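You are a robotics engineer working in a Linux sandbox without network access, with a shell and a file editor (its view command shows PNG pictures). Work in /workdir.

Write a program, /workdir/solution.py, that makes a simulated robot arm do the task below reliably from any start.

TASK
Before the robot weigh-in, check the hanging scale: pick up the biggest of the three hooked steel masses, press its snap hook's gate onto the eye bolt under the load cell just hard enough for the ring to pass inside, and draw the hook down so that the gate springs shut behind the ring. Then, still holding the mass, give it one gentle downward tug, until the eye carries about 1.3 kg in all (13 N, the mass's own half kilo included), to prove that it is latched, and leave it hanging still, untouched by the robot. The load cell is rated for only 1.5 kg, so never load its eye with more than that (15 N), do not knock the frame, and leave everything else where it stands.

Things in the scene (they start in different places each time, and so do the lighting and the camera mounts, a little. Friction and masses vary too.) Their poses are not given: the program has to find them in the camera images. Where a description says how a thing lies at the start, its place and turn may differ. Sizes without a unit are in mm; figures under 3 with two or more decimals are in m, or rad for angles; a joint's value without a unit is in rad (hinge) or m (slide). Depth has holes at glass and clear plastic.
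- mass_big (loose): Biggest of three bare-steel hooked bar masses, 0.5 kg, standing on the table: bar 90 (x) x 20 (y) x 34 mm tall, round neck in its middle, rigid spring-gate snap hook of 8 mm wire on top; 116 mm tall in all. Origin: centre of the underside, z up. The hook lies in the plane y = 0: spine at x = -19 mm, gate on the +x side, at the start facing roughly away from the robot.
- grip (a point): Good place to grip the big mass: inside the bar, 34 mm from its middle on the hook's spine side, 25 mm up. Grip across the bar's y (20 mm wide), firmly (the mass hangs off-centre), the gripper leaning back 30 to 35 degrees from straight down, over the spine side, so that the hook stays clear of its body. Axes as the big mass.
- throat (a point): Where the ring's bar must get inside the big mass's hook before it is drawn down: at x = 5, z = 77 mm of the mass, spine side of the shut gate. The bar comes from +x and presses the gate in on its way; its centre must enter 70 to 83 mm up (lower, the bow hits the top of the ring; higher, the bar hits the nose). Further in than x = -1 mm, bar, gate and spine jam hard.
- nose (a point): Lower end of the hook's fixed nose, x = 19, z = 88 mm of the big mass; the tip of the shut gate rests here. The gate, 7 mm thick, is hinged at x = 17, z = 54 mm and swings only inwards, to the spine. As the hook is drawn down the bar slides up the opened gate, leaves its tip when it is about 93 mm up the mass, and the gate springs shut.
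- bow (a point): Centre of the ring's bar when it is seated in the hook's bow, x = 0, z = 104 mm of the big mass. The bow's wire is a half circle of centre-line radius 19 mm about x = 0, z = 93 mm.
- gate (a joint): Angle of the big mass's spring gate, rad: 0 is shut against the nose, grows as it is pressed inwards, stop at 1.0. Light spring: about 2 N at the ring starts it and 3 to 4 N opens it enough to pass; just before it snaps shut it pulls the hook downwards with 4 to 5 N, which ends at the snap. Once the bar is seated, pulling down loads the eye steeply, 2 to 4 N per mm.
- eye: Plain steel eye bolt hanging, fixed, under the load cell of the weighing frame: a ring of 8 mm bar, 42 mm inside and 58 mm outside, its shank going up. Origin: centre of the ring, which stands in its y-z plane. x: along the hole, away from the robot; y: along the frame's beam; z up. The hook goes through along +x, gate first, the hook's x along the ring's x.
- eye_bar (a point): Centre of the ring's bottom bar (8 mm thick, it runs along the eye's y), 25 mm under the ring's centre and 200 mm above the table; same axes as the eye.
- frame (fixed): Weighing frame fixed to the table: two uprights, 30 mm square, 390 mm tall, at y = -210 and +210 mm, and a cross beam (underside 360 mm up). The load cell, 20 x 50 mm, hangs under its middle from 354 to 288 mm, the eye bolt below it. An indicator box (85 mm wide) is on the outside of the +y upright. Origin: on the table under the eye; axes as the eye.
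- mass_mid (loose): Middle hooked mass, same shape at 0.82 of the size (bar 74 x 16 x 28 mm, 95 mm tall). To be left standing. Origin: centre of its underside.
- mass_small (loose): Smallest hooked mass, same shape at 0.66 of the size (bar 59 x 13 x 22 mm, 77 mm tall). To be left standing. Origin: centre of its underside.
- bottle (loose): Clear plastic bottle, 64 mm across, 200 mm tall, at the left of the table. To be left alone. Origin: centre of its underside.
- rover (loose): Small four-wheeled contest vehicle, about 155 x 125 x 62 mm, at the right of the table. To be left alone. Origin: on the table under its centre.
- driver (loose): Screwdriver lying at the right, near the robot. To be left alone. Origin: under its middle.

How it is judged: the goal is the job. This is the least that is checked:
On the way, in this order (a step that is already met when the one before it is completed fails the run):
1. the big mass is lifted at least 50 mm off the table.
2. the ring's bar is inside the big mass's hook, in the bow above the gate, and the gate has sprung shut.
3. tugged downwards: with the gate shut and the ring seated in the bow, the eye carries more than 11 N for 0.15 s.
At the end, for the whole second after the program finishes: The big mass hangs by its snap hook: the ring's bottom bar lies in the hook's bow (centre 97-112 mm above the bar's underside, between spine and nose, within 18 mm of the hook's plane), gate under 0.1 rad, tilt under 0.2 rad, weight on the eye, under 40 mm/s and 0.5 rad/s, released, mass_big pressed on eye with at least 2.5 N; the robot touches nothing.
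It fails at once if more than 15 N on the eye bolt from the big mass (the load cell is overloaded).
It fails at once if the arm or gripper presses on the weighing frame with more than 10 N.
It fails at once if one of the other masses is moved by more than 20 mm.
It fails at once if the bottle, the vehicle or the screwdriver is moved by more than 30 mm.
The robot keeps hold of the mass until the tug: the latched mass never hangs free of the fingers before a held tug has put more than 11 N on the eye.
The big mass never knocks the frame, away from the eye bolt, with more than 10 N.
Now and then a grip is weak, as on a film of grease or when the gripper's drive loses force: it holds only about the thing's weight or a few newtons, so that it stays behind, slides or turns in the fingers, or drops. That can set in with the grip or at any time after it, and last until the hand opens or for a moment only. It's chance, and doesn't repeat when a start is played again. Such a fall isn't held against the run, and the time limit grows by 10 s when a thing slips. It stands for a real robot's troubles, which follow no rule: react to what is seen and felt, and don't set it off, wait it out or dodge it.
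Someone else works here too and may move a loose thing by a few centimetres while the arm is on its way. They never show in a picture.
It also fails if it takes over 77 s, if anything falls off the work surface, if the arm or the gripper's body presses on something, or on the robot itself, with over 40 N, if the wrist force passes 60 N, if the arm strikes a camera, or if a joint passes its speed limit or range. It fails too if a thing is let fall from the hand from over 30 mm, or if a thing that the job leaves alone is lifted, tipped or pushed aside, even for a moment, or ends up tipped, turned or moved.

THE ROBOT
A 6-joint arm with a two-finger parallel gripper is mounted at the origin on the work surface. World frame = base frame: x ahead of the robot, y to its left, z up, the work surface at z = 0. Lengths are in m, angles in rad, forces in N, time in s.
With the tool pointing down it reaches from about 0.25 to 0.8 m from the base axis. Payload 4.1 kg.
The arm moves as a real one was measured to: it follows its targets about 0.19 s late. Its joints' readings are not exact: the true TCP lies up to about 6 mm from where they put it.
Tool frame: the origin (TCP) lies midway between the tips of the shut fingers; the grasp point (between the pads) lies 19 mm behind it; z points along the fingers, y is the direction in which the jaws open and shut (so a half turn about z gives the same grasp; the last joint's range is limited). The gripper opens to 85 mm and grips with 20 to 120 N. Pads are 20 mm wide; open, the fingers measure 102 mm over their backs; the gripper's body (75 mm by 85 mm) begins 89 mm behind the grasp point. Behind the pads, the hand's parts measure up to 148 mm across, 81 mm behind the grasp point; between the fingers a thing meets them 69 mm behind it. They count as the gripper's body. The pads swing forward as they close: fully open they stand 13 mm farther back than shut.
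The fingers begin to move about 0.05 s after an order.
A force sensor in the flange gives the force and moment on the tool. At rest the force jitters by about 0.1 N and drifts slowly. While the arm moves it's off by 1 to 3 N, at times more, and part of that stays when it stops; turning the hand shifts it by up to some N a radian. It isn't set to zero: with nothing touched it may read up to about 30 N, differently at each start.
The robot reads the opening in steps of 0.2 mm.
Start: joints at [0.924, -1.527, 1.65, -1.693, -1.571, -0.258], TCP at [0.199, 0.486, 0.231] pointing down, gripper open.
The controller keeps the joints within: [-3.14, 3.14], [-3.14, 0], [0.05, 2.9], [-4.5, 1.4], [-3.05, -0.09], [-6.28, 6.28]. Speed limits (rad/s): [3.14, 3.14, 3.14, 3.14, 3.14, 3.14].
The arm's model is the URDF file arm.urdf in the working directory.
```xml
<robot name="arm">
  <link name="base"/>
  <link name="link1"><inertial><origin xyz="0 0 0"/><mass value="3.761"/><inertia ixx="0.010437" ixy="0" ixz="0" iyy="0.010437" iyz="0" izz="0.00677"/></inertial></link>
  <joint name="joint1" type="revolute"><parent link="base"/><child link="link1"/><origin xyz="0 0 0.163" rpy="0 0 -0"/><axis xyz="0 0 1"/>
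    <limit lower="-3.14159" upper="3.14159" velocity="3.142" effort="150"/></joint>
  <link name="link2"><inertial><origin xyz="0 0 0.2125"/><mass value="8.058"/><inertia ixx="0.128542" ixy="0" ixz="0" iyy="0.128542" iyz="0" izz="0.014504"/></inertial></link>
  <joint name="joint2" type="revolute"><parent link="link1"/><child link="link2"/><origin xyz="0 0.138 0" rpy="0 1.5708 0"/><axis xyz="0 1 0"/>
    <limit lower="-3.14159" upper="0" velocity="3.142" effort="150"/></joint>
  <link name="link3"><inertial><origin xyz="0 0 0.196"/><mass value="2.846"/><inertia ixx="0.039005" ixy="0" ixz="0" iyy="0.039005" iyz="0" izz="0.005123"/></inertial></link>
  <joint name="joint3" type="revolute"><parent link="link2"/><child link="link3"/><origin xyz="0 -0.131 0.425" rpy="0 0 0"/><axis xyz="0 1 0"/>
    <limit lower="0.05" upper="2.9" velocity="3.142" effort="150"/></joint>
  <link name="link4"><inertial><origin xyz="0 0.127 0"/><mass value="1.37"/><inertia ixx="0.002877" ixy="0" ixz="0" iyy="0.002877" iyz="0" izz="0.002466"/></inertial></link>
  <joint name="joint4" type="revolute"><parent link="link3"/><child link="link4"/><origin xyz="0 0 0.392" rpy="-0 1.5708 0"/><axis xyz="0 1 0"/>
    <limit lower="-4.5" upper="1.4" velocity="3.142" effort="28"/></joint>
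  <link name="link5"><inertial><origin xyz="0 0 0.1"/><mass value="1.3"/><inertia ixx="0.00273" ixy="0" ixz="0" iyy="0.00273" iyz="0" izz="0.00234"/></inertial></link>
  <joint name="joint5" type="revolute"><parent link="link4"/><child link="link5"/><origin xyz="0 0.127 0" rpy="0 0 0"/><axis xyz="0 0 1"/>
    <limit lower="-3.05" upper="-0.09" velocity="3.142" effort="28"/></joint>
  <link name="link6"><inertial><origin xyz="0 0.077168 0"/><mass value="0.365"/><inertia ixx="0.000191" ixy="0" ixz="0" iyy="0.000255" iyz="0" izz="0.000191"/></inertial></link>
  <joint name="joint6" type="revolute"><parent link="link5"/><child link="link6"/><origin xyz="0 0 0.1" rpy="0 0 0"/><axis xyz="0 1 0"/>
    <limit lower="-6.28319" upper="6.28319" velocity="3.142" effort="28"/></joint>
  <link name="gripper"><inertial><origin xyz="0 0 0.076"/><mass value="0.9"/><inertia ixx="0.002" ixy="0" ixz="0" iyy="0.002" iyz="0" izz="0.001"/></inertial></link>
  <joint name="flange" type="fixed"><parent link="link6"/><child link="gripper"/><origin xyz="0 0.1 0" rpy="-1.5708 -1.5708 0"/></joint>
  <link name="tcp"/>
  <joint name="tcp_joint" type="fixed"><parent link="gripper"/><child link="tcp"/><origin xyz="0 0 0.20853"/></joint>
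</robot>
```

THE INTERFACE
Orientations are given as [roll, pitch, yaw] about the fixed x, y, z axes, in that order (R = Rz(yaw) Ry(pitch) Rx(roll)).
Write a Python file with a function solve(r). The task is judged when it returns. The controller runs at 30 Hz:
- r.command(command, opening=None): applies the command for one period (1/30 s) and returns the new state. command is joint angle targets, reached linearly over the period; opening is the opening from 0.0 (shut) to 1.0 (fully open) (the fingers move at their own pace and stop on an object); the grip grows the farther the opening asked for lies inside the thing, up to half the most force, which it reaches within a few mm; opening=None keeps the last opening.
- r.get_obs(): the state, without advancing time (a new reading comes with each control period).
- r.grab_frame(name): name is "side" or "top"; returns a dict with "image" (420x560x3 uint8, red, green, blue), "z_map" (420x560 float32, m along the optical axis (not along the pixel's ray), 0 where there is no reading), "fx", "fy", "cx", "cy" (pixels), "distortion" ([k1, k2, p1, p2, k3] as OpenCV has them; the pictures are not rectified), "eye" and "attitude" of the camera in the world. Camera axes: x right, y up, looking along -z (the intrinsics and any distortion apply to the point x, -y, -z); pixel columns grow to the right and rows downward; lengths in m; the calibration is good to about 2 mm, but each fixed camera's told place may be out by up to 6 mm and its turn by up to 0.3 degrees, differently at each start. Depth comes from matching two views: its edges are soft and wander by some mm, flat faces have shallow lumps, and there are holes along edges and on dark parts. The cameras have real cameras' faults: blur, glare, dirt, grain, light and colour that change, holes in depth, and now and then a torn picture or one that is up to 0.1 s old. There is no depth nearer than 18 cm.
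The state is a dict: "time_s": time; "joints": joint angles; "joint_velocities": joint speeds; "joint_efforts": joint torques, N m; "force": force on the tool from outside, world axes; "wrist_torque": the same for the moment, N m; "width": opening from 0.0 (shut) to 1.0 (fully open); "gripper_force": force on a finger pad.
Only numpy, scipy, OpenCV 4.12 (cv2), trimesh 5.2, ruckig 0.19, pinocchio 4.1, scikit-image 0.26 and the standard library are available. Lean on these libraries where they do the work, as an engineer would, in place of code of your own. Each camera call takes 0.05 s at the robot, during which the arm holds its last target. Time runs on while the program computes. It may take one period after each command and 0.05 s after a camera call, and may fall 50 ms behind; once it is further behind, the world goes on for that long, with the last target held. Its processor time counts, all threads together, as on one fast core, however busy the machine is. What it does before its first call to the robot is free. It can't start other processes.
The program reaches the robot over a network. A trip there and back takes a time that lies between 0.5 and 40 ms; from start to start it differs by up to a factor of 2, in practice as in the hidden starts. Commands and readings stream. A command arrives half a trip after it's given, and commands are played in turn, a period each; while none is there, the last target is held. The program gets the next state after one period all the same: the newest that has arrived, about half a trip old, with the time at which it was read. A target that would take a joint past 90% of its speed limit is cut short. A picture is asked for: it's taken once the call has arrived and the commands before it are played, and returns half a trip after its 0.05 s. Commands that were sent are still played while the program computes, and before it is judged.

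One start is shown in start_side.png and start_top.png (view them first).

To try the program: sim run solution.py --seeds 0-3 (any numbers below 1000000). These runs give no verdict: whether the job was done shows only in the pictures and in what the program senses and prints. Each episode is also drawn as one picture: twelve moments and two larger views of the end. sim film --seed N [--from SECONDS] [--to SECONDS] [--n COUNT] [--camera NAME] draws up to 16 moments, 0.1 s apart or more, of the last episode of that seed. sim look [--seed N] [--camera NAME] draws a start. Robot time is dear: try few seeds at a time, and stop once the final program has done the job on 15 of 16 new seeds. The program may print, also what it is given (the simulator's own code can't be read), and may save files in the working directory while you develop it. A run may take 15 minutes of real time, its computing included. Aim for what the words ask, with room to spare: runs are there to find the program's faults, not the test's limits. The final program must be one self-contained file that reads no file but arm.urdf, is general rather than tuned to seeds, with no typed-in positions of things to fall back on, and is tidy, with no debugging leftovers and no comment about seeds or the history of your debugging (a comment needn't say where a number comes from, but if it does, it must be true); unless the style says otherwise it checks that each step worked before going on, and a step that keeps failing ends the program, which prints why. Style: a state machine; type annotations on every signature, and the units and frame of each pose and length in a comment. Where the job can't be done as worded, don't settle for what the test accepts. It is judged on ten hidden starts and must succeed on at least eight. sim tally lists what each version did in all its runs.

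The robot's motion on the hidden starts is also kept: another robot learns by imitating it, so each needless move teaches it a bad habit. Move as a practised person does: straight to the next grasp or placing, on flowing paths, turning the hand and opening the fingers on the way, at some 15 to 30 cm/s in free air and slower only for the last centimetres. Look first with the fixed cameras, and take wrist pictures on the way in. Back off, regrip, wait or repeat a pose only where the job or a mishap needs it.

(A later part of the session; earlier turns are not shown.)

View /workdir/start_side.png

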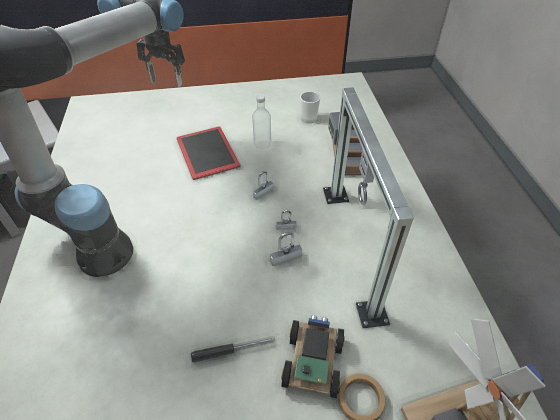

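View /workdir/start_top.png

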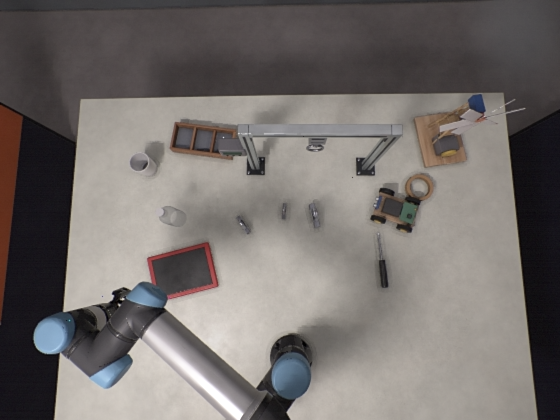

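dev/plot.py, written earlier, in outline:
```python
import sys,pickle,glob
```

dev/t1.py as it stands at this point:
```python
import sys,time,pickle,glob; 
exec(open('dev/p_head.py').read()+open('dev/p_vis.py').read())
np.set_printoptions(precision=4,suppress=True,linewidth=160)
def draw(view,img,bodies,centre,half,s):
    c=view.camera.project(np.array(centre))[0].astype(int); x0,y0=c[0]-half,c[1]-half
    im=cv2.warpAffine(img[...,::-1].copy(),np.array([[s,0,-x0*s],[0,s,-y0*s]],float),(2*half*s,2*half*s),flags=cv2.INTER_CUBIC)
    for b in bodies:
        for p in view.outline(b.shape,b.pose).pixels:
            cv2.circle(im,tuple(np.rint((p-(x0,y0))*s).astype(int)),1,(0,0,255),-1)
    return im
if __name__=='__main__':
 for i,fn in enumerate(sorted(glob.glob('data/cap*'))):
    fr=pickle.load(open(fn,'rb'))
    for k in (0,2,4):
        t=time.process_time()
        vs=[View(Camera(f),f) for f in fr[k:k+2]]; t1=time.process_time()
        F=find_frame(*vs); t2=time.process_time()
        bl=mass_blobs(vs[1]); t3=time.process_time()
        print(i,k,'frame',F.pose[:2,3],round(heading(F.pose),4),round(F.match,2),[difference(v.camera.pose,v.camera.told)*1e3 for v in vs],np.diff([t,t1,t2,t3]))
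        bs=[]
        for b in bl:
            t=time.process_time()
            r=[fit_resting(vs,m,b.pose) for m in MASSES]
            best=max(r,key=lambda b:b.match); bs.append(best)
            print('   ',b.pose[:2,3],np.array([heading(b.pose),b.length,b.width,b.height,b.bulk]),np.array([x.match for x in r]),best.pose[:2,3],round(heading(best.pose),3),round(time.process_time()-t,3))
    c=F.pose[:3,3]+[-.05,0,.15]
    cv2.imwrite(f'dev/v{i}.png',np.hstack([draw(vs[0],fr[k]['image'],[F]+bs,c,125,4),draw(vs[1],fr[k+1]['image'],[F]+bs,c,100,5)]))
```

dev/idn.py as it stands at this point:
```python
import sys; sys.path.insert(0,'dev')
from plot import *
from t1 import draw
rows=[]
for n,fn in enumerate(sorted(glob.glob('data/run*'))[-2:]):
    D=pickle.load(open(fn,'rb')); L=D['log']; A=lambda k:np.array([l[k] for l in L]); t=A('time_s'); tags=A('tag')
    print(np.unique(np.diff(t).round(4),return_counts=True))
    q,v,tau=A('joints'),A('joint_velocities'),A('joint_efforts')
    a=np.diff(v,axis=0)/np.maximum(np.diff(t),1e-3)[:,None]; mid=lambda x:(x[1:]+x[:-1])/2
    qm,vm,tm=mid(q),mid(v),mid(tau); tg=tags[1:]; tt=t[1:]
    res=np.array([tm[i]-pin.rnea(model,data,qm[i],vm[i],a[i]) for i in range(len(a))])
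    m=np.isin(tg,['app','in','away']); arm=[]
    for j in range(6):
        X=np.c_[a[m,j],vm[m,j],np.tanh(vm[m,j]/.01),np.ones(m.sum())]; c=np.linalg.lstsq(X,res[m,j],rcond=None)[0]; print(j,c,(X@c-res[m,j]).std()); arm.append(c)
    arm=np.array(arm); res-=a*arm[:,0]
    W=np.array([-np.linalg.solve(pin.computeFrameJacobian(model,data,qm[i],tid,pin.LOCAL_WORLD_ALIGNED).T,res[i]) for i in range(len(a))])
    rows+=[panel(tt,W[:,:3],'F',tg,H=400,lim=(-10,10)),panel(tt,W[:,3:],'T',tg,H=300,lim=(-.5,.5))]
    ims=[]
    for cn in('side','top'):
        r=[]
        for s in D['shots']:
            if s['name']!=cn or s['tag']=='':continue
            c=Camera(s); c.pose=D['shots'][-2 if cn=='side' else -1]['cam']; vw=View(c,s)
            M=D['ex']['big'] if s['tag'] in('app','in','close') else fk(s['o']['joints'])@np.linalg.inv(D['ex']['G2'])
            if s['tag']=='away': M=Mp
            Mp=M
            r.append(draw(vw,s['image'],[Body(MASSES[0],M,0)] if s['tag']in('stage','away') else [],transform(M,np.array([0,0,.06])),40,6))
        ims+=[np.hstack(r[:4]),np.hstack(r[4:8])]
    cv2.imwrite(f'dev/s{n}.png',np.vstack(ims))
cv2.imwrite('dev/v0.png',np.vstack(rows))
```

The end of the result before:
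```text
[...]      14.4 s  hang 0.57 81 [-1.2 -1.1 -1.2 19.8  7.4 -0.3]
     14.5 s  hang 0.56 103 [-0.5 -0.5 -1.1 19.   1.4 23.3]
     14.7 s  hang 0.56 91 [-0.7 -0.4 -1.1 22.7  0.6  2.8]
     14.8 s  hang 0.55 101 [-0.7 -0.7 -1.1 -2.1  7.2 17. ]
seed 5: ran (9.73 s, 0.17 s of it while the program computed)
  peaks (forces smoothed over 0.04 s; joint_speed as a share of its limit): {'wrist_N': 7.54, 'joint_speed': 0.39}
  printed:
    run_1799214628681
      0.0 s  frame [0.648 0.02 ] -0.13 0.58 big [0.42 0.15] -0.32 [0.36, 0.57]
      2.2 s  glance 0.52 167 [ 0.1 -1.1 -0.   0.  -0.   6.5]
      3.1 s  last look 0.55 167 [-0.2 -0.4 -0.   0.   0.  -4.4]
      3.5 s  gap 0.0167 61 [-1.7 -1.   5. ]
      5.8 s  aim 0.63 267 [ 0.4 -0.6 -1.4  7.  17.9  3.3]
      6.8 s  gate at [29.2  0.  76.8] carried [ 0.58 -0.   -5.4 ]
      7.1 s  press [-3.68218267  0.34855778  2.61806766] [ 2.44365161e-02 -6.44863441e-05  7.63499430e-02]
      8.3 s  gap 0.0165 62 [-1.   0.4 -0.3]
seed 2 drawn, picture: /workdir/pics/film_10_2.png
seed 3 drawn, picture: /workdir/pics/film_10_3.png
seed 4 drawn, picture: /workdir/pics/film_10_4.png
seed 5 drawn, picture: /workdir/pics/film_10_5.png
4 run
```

```bash
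cd /workdir; cat > dev/show.py <<'E'
import sys; sys.path.insert(0,'dev')
from plot import panel
import pickle,glob,numpy as np,cv2
exec(open('dev/p_head.py').read()+open('dev/p_vis.py').read()+open('dev/p_arm.py').read())
from t1 import draw
np.set_printoptions(precision=4,suppress=True,linewidth=160)
model=pin.buildModelFromUrdf('arm.urdf'); data=model.createData(); tid=model.getFrameId('tcp')
def fk(q):
    pin.framesForwardKinematics(model,data,q); return data.oMf[tid].homogeneous.copy()
def load(k): return pickle.load(open(glob.glob(f'data/run*{k}.pkl')[0],'rb'))
def view(D,s):
    c=Camera(s); c.pose=D['cams'][s['name']]; return View(c,s)
if __name__=='__main__':
    D=load(sys.argv[1]); L=D['log']
    if len(sys.argv)>2: L=[l for l in L if float(sys.argv[2])<=l['time_s']<=float(sys.argv[3])]
    A=lambda k:np.array([l[k] for l in L]); t=A('time_s'); tags=A('tag')
    P=np.array([fk(q)[:3,3] for q in A('joints')]); v=np.linalg.norm(np.gradient(P,axis=0),axis=1)/np.maximum(np.gradient(t),.01)
    cv2.imwrite('dev/v0.png',np.vstack([panel(t,A('est'),'Fest',tags,H=350),panel(t,A('wrist_torque'),'T',tags,H=200),panel(t,np.c_[v,P[:,2]],'speed,z',tags,H=200),panel(t,np.c_[A('width')*85,A('gripper_force')],'grip',tags,H=160)]))
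    print('q range',A('joints').min(0),A('joints').max(0))
    ims=[]
    for s in D['shots'][-16:]:
        c=s['mass'][:3,3]+[0,0,.06] if s['tag'] in('SURVEY','REACH','GRIP') else fk(s['o']['joints'])[:3,3]
        im=draw(view(D,s),s['image'],[],c,60,4); cv2.putText(im,'%s %.1f'%(s['tag'],s['o']['time_s']),(5,20),0,.6,(0,0,255),2); ims.append(im)
    while len(ims)%4: ims.append(ims[0]*0)
    cv2.imwrite('dev/v1.png',np.vstack([np.hstack(ims[i:i+4]) for i in range(0,len(ims),4)]))
E
python3 dev/show.py 8681
```

View /workdir/dev/v0.png

View /workdir/dev/v1.png

```text
q range [-0.2066 -2.0296  1.6496 -3.2103 -1.9181 -0.2805] [ 0.9239 -1.4617  2.624  -1.6932 -1.529   0.6169]
```

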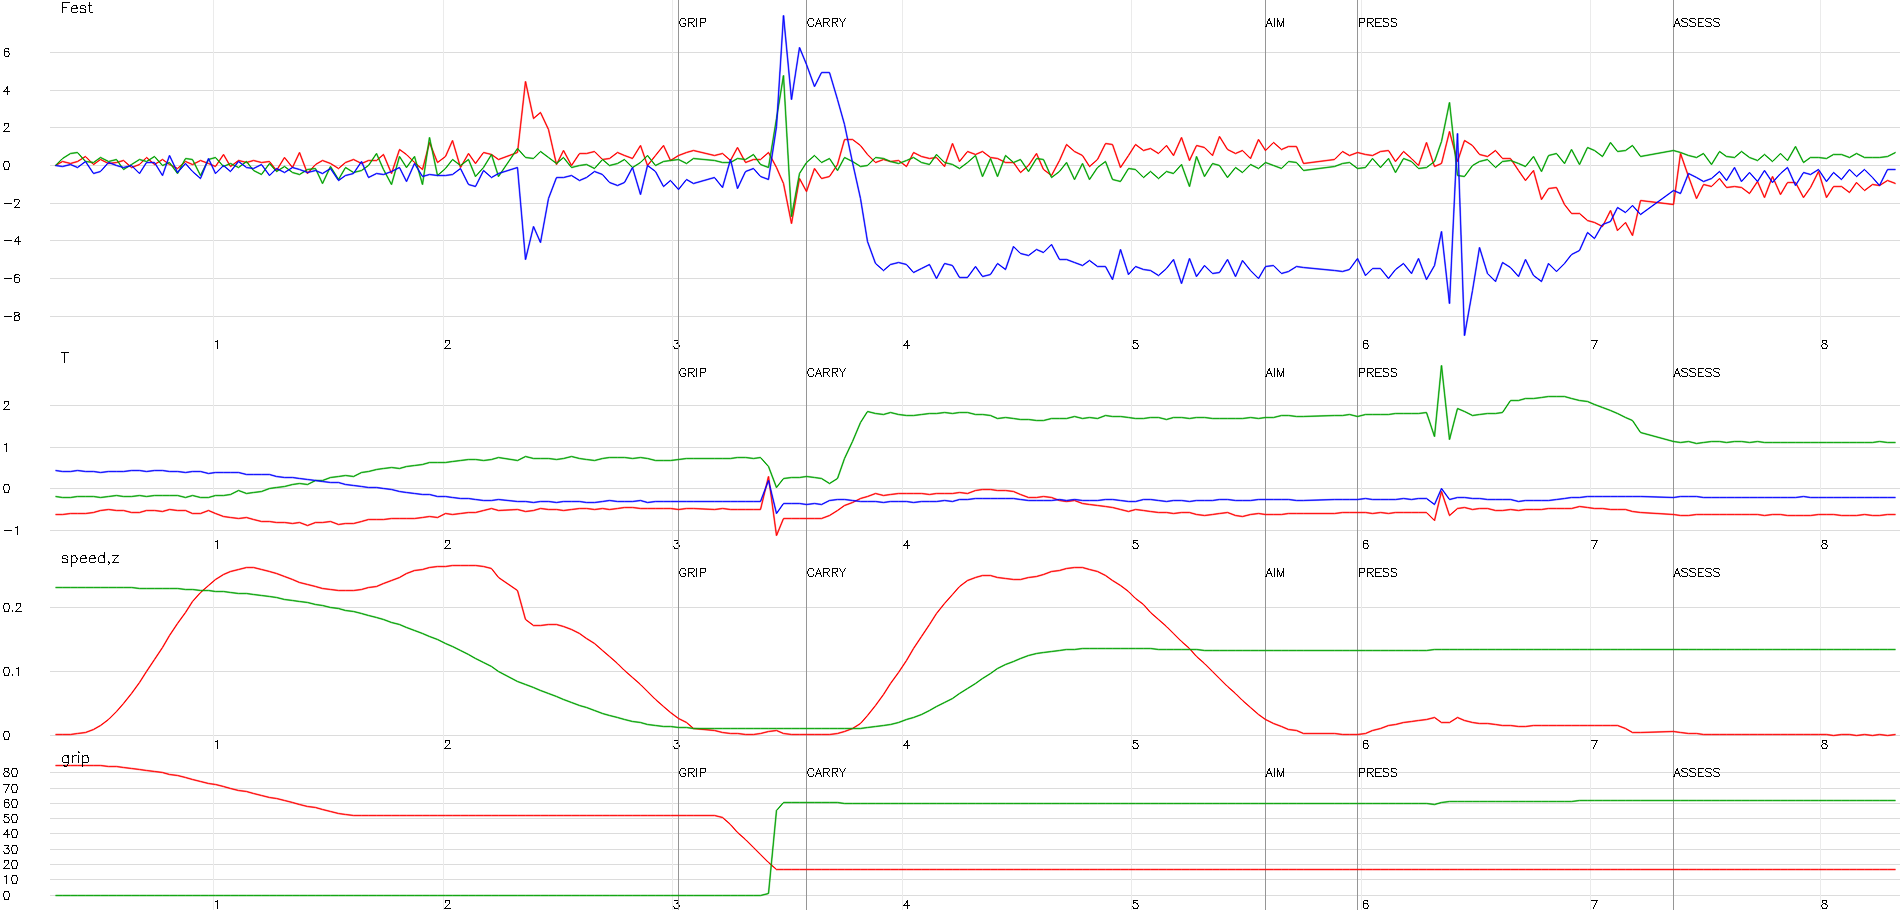

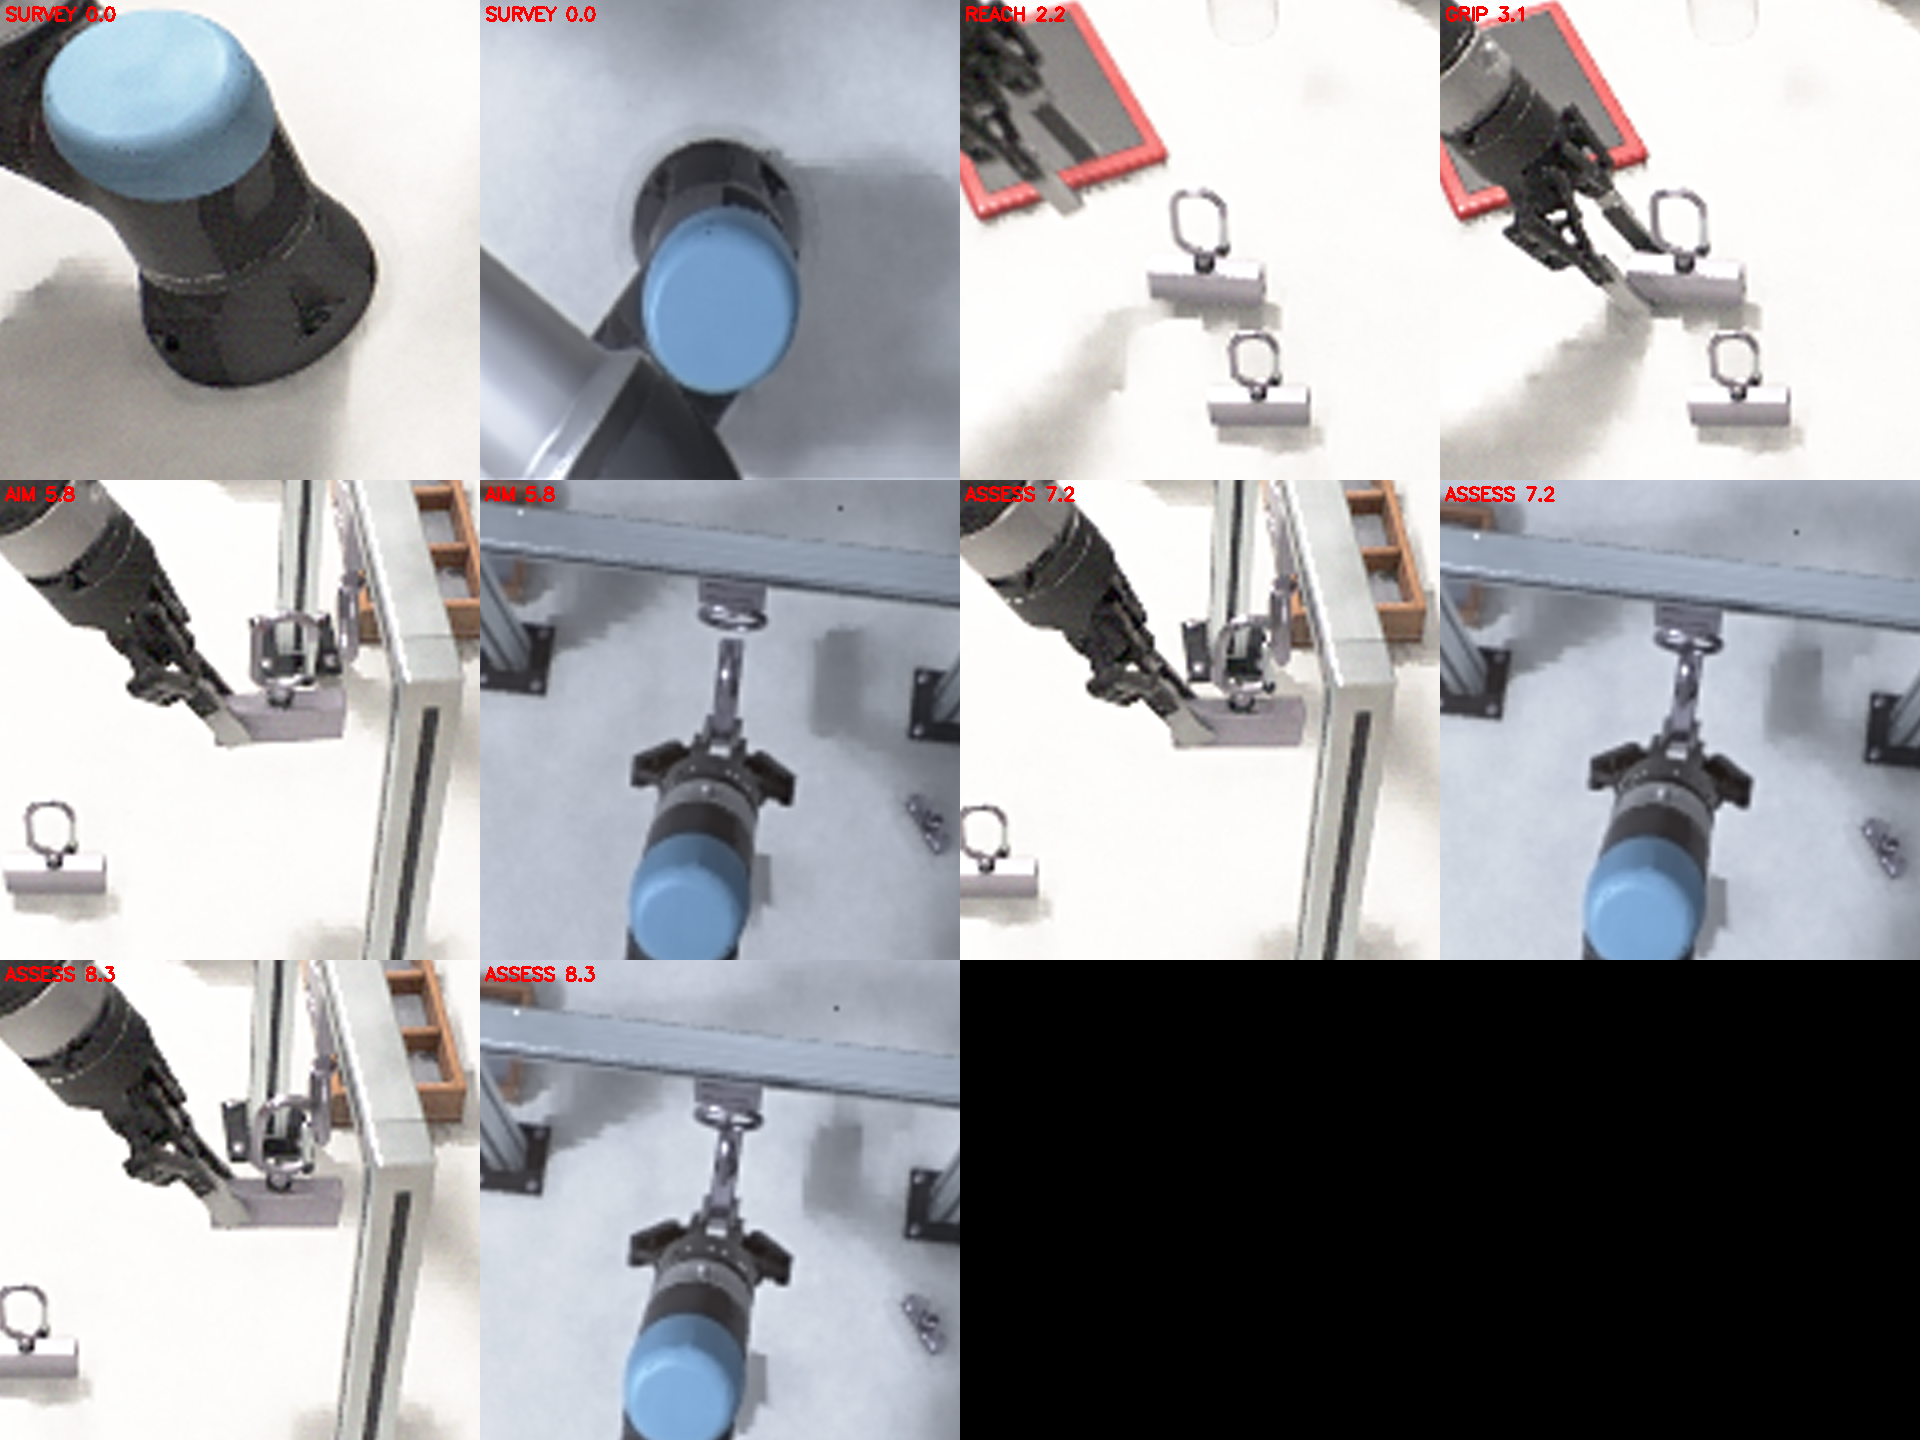

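```bash
cd /workdir; cat > dev/p_drop.py <<'E'

import random,os
_W={}
def _tamper(s,op):
    j=s.job; t=j.arm.state['time_s']
    if 'when' not in _W: _W['when']=random.SystemRandom().uniform(0.9,2.4)
    if j.state==State.CARRY: _W.setdefault('t0',t)
    if 't0' in _W and j.state in(State.CARRY,State.AIM,State.PRESS,State.ASSESS) and t>_W['t0']+_W['when']-0.5:
        _W.setdefault('g',0.014); f=j.arm.state['gripper_force']
        if j.arm.gap>0.01: _W['g']+=np.clip((f-2.5)*0.00003,0,0.0006)
        return _W['g']/0.085
    return op
_Rec.tamper=_tamper
Job.gripping=lambda s:s.arm.gap>0.012
def _assess(self):
    a=self.arm; a.hold(.6); self.look(); self.report(f"{_W} gap {a.gap:.4f} {a.force()}")
    if a.gap>0.012:
        a.hold(1.0); self.look(); self.report(f"gap {a.gap:.4f} {a.force()}")
    self.state=State.DONE; a.hold(.5,.05)
    goal=pose((0.36,0.28,0.24),(0,0,0.3))@pose(rpy=(np.pi,0,0))
    for _ in a.follow(curve(a.target,[(a.target@pose((0,0,-.12)))[:3,3]],goal,(0.2,1))): pass
    a.settle(); self.look(); self.look()
    return State.DONE
Job.assess=_assess
E
cat dev/p_head.py dev/p_vis.py dev/p_arm.py dev/p_job.py dev/p_log.py dev/p_drop.py > dev/try.py; sim run dev/try.py --seeds 6-11
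```

```text
seed 6: ran (12.07 s, 0.17 s of it while the program computed)
  peaks (forces smoothed over 0.04 s; joint_speed as a share of its limit): {'wrist_N': 6.56, 'joint_speed': 0.4}
  printed:
    run_1799214765074
      0.0 s  frame [0.633 0.02 ] -0.02 0.58 big [0.476 0.143] -0.12 [0.66, 0.35]
      2.3 s  glance 0.61 154 [-0.2 -0.4 -0.  -0.   0.  20.7]
      3.2 s  last look 0.58 154 [-0.3 -0.2 -0.  -0.   0.  10.1]
      3.6 s  gap 0.0167 61 [-1.   0.2  4.1]
      5.6 s  aim 0.29 256 [-10.8   5.    1.4   1.9 -13.3   7. ]
      5.6 s  not in hand
      6.5 s  {'when': 1.9565671877110975, 't0': 3.6083, 'g': np.float64(0.02031606885045767)} gap 0.0204 [ 0.52901683  0.03436228 -0.01406879]
      7.6 s  gap 0.0204 [ 0.60050399 -0.05249557 -0.14012366]
seed 7: ran (13.0 s, 0.12 s of it while the program computed)
  peaks (forces smoothed over 0.04 s; joint_speed as a share of its limit): {'wrist_N': 6.1, 'joint_speed': 0.54}
  printed:
    run_1799214765070
      0.0 s  frame [0.601 0.121] -0.13 0.65 big [ 0.486 -0.188] 0.22 [0.35, 0.63]
      3.4 s  glance 0.62 167 [ 0.1  0.  -0.  -0.   0.  16.2]
      4.3 s  last look 0.64 150 [-0.1 -0.2 -0.  -0.   0.  22.6]
      4.7 s  gap 0.0167 61 [-0.3  0.4  5.3]
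      6.2 s  the mass slipped on the way
      7.4 s  {'when': 1.5482423914726002, 't0': 4.7333, 'g': np.float64(0.020327443846315144)} gap 0.0204 [ 0.65808231 -0.05590667 -0.23948755]
      8.5 s  gap 0.0204 [ 0.66734679  0.02080218 -0.02438902]
seed 8: ran (12.07 s, 0.3 s of it while the program computed)
  peaks (forces smoothed over 0.04 s; joint_speed as a share of its limit): {'wrist_N': 5.02, 'joint_speed': 0.6}; upsets: ['mass_big was moved 16 mm at 2.1 s']
  printed:
    run_1799214765067
      0.0 s  frame [0.709 0.12 ] 0.26 0.56 big [0.487 0.19 ] -0.07 [0.62, 0.32]
      2.3 s  glance 0.24 167 [  0.3   2.1   0.   -0.   -0.  120.9]
      2.9 s  moved 0.63 255 [ 9.  13.3  0.  -0.  -0.  -6. ]
      4.4 s  last look 0.61 149 [-0.2 -0.4 -0.   0.  -0.  42.8]
      4.8 s  gap 0.0170 61 [-0.5 -0.2  3.7]
      5.8 s  the mass slipped on the way
      7.0 s  {'when': 1.1136216065502444, 't0': 4.85, 'g': np.float64(0.020383840146350623)} gap 0.0204 [ 0.7007681   0.28547171 -0.17536585]
      8.1 s  gap 0.0204 [0.4676916  0.12868314 0.10445497]
seed 9: ran (4.08 s, 0.12 s of it while the program computed)
  peaks (forces smoothed over 0.04 s; joint_speed as a share of its limit): {'wrist_N': 1.48, 'joint_speed': 0.52}; upsets: ['mass_big was moved 22 mm at 2.5 s']
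  printed:
    run_1799214765076
      0.0 s  frame [ 0.709 -0.075] 0.00 0.58 big [0.471 0.034] 0.28 [0.58, 0.42]
      2.7 s  glance 0.22 167 [  2.4  -1.9   0.    0.    0.  -27.1]
    stopped the arm cannot follow the path within its joints' limits
seed 10: ran (8.98 s, 0.26 s of it while the program computed)
  peaks (forces smoothed over 0.04 s; joint_speed as a share of its limit): {'wrist_N': 2.74, 'joint_speed': 0.5}
  printed:
    run_1799214774167
      0.0 s  frame [ 0.648 -0.072] -0.17 0.58 big [0.444 0.128] 0.23 [0.29, 0.54]
      2.5 s  glance 0.63 167 [-0.1 -0.2  0.  -0.   0.   4.2]
      2.6 s  bump
      3.8 s  {'when': 2.0376044935082565} gap 0.0521 [ 0.48154283  0.02585855 -0.21412115]
      4.9 s  gap 0.0521 [ 0.43566158  0.13243302 -0.18736638]
seed 11: ran (12.92 s, 0.2 s of it while the program computed)
  peaks (forces smoothed over 0.04 s; joint_speed as a share of its limit): {'wrist_N': 6.21, 'joint_speed': 0.44}
  printed:
    run_1799214788455
      0.0 s  frame [0.638 0.001] -0.23 0.57 big [ 0.476 -0.186] -0.27 [0.55, 0.29]
      3.4 s  glance 0.58 154 [ 0.1  0.7 -0.   0.   0.   4.5]
      4.2 s  last look 0.57 152 [ 0.   1.1 -0.   0.   0.  -3.2]
      4.7 s  gap 0.0167 61 [-1.1  0.4  5.2]
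      6.0 s  the mass slipped on the way
      7.1 s  {'when': 1.3048828821162615, 't0': 4.6833, 'g': np.float64(0.020349616231024267)} gap 0.0204 [ 0.48510006  0.04178909 -0.13253438]
      8.2 s  gap 0.0204 [ 0.45978782 -0.04111158 -0.19327839]
seed 6 drawn, picture: /workdir/pics/film_16_6.png
seed 7 drawn, picture: /workdir/pics/film_16_7.png
seed 8 drawn, picture: /workdir/pics/film_16_8.png
seed 9 drawn, picture: /workdir/pics/film_16_9.png
seed 10 drawn, picture: /workdir/pics/film_16_10.png
seed 11 drawn, picture: /workdir/pics/film_16_11.png
6 run
```

```bash
cd /workdir; cat > dev/d1.py <<'E'
import sys; sys.path.insert(0,'dev')
from show import *
D=load('74167')
for l in D['log']:
    if 2.35<l['time_s']<2.9: print(l['time_s'],l['est'],l['force'],l['joint_efforts'][:3],l['joint_velocities'][:3])
D=load('65076'); print(D['log'][-1]['cmd'],D['log'][-1]['joints'])
D=load('28688'); print(D['log'][-1]['cmd'],D['log'][-1]['joints'])
D=load('65074')
for l in D['log']:
    if 4.95<l['time_s']<6: print(l['time_s'],l['op']*85,l['width']*85,l['gripper_force'],l['est'][2])
ims=[]
for k in('65074','65070','65067','88455'):
    D=load(k); c=transform(D['frame'],np.array([-.09,0,0.02])); r=[]
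    for s in D['shots'][-2:]:
        v=view(D,s); r.append(draw(v,s['image'],[],c,80,3))
        z=v.cloud()[...,2]; d=cv2.applyColorMap(np.clip((z+0.01)/0.07*255,0,255).astype(np.uint8),cv2.COLORMAP_TURBO); d[s['z_map']==0]=0
        r.append(draw(v,d[...,::-1],[],c,80,3))
    ims.append(np.hstack(r))
cv2.imwrite('dev/v0.png',np.vstack(ims))
E
python3 dev/d1.py
```

View /workdir/dev/v0.png

```text
2.3667 [ 0.3343 -0.6714 -0.2498] [ 4.5061 15.6992  9.3207] [  6.3675  19.974  -24.2859] [-0.4885  0.6016  0.4878]
2.4 [ 0.7788 -0.2036 -0.3549] [ 4.9802 17.0887  8.5855] [  6.1753  19.1732 -24.3889] [-0.3919  0.7555  0.4615]
2.4333 [ 1.3081 -0.0215 -1.0765] [ 4.9235 17.6441  9.7747] [  5.7932  17.6546 -24.4601] [-0.2997  0.8999  0.4266]
2.4667 [ 0.2501 -0.8377 -0.0762] [ 5.2691 16.7771  9.4367] [  5.2488  15.3992 -24.4513] [-0.2141  1.0318  0.3859]
2.5 [ 1.176  -0.5171 -0.5584] [ 5.8823 17.1371  9.7609] [  4.5753  12.6089 -24.1889] [-0.137   1.1395  0.3433]
2.5833 [ 0.0594 -0.7053 -0.6727] [ 5.7115 16.4812  8.7453] [  2.979  -12.6195 -23.5635] [-0.0174  1.0786  0.2208]
2.6167 [12.0319  5.1308 -7.1224] [ 5.7669 16.2696  8.6916] [  2.3834  -0.7873 -21.9471] [0.01   0.9767 0.173 ]
2.65 [ 7.8256  3.8433 -4.9539] [ 5.0501 16.8631  8.8078] [  1.7659   4.4545 -20.6257] [0.0413 0.9959 0.142 ]
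2.6833 [ 8.8604  3.6092 -6.6042] [ 4.9128 16.9149  8.5122] [  1.3192   4.6339 -19.7527] [0.0697 1.0449 0.119 ]
2.7167 [ 2.722   1.0188 -2.6558] [ 6.1101 17.2456  6.9496] [  1.4579 -30.6637 -20.35  ] [0.0594 0.8373 0.0856]
2.75 [-17.4019 -10.7707  14.4673] [ 6.3174 16.4535  5.7436] [  1.7393 -42.2829 -20.81  ] [0.0289 0.356  0.0381]
2.7833 [-10.1874  -4.0576  10.0555] [ 5.7834 17.0764  6.1589] [  1.3706 -39.219  -21.7203] [-0.0075 -0.1468 -0.0153]
2.8167 [ 1.2797  0.573  -0.6188] [ 5.2884 17.3041  6.8504] [  0.4508 -12.631  -19.17  ] [-0.0231 -0.4317 -0.0502]
2.85 [ 15.3533   8.8295 -14.2053] [ 5.0074 17.2871  9.1139] [ -0.2049   1.4632 -17.6085] [-0.0264 -0.4746 -0.0561]
2.8833 [ 11.398    5.4533 -10.195 ] [ 5.0987 17.3706  9.1966] [ -0.3764   6.6645 -17.2648] [-0.0262 -0.4212 -0.0467]
[-0.6368 -1.9495  2.7024 -2.6855 -1.1355 -0.8393] [-0.6777 -2.1811  2.6688 -2.399  -1.1234 -0.8888]
[-0.9192 -2.0556  2.7585 -2.7272 -1.2327 -0.5977] [-0.9539 -2.3271  2.7236 -2.4078 -1.2177 -0.6368]
Traceback (most recent call last):
  File "/workdir/dev/d1.py", line 10, in <module>
    if 4.95<l['time_s']<6: print(l['time_s'],l['op']*85,l['width']*85,l['gripper_force'],l['est'][2])
                                             ~~~~~~~^~~
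TypeError: unsupported operand type(s) for *: 'NoneType' and 'int'
```

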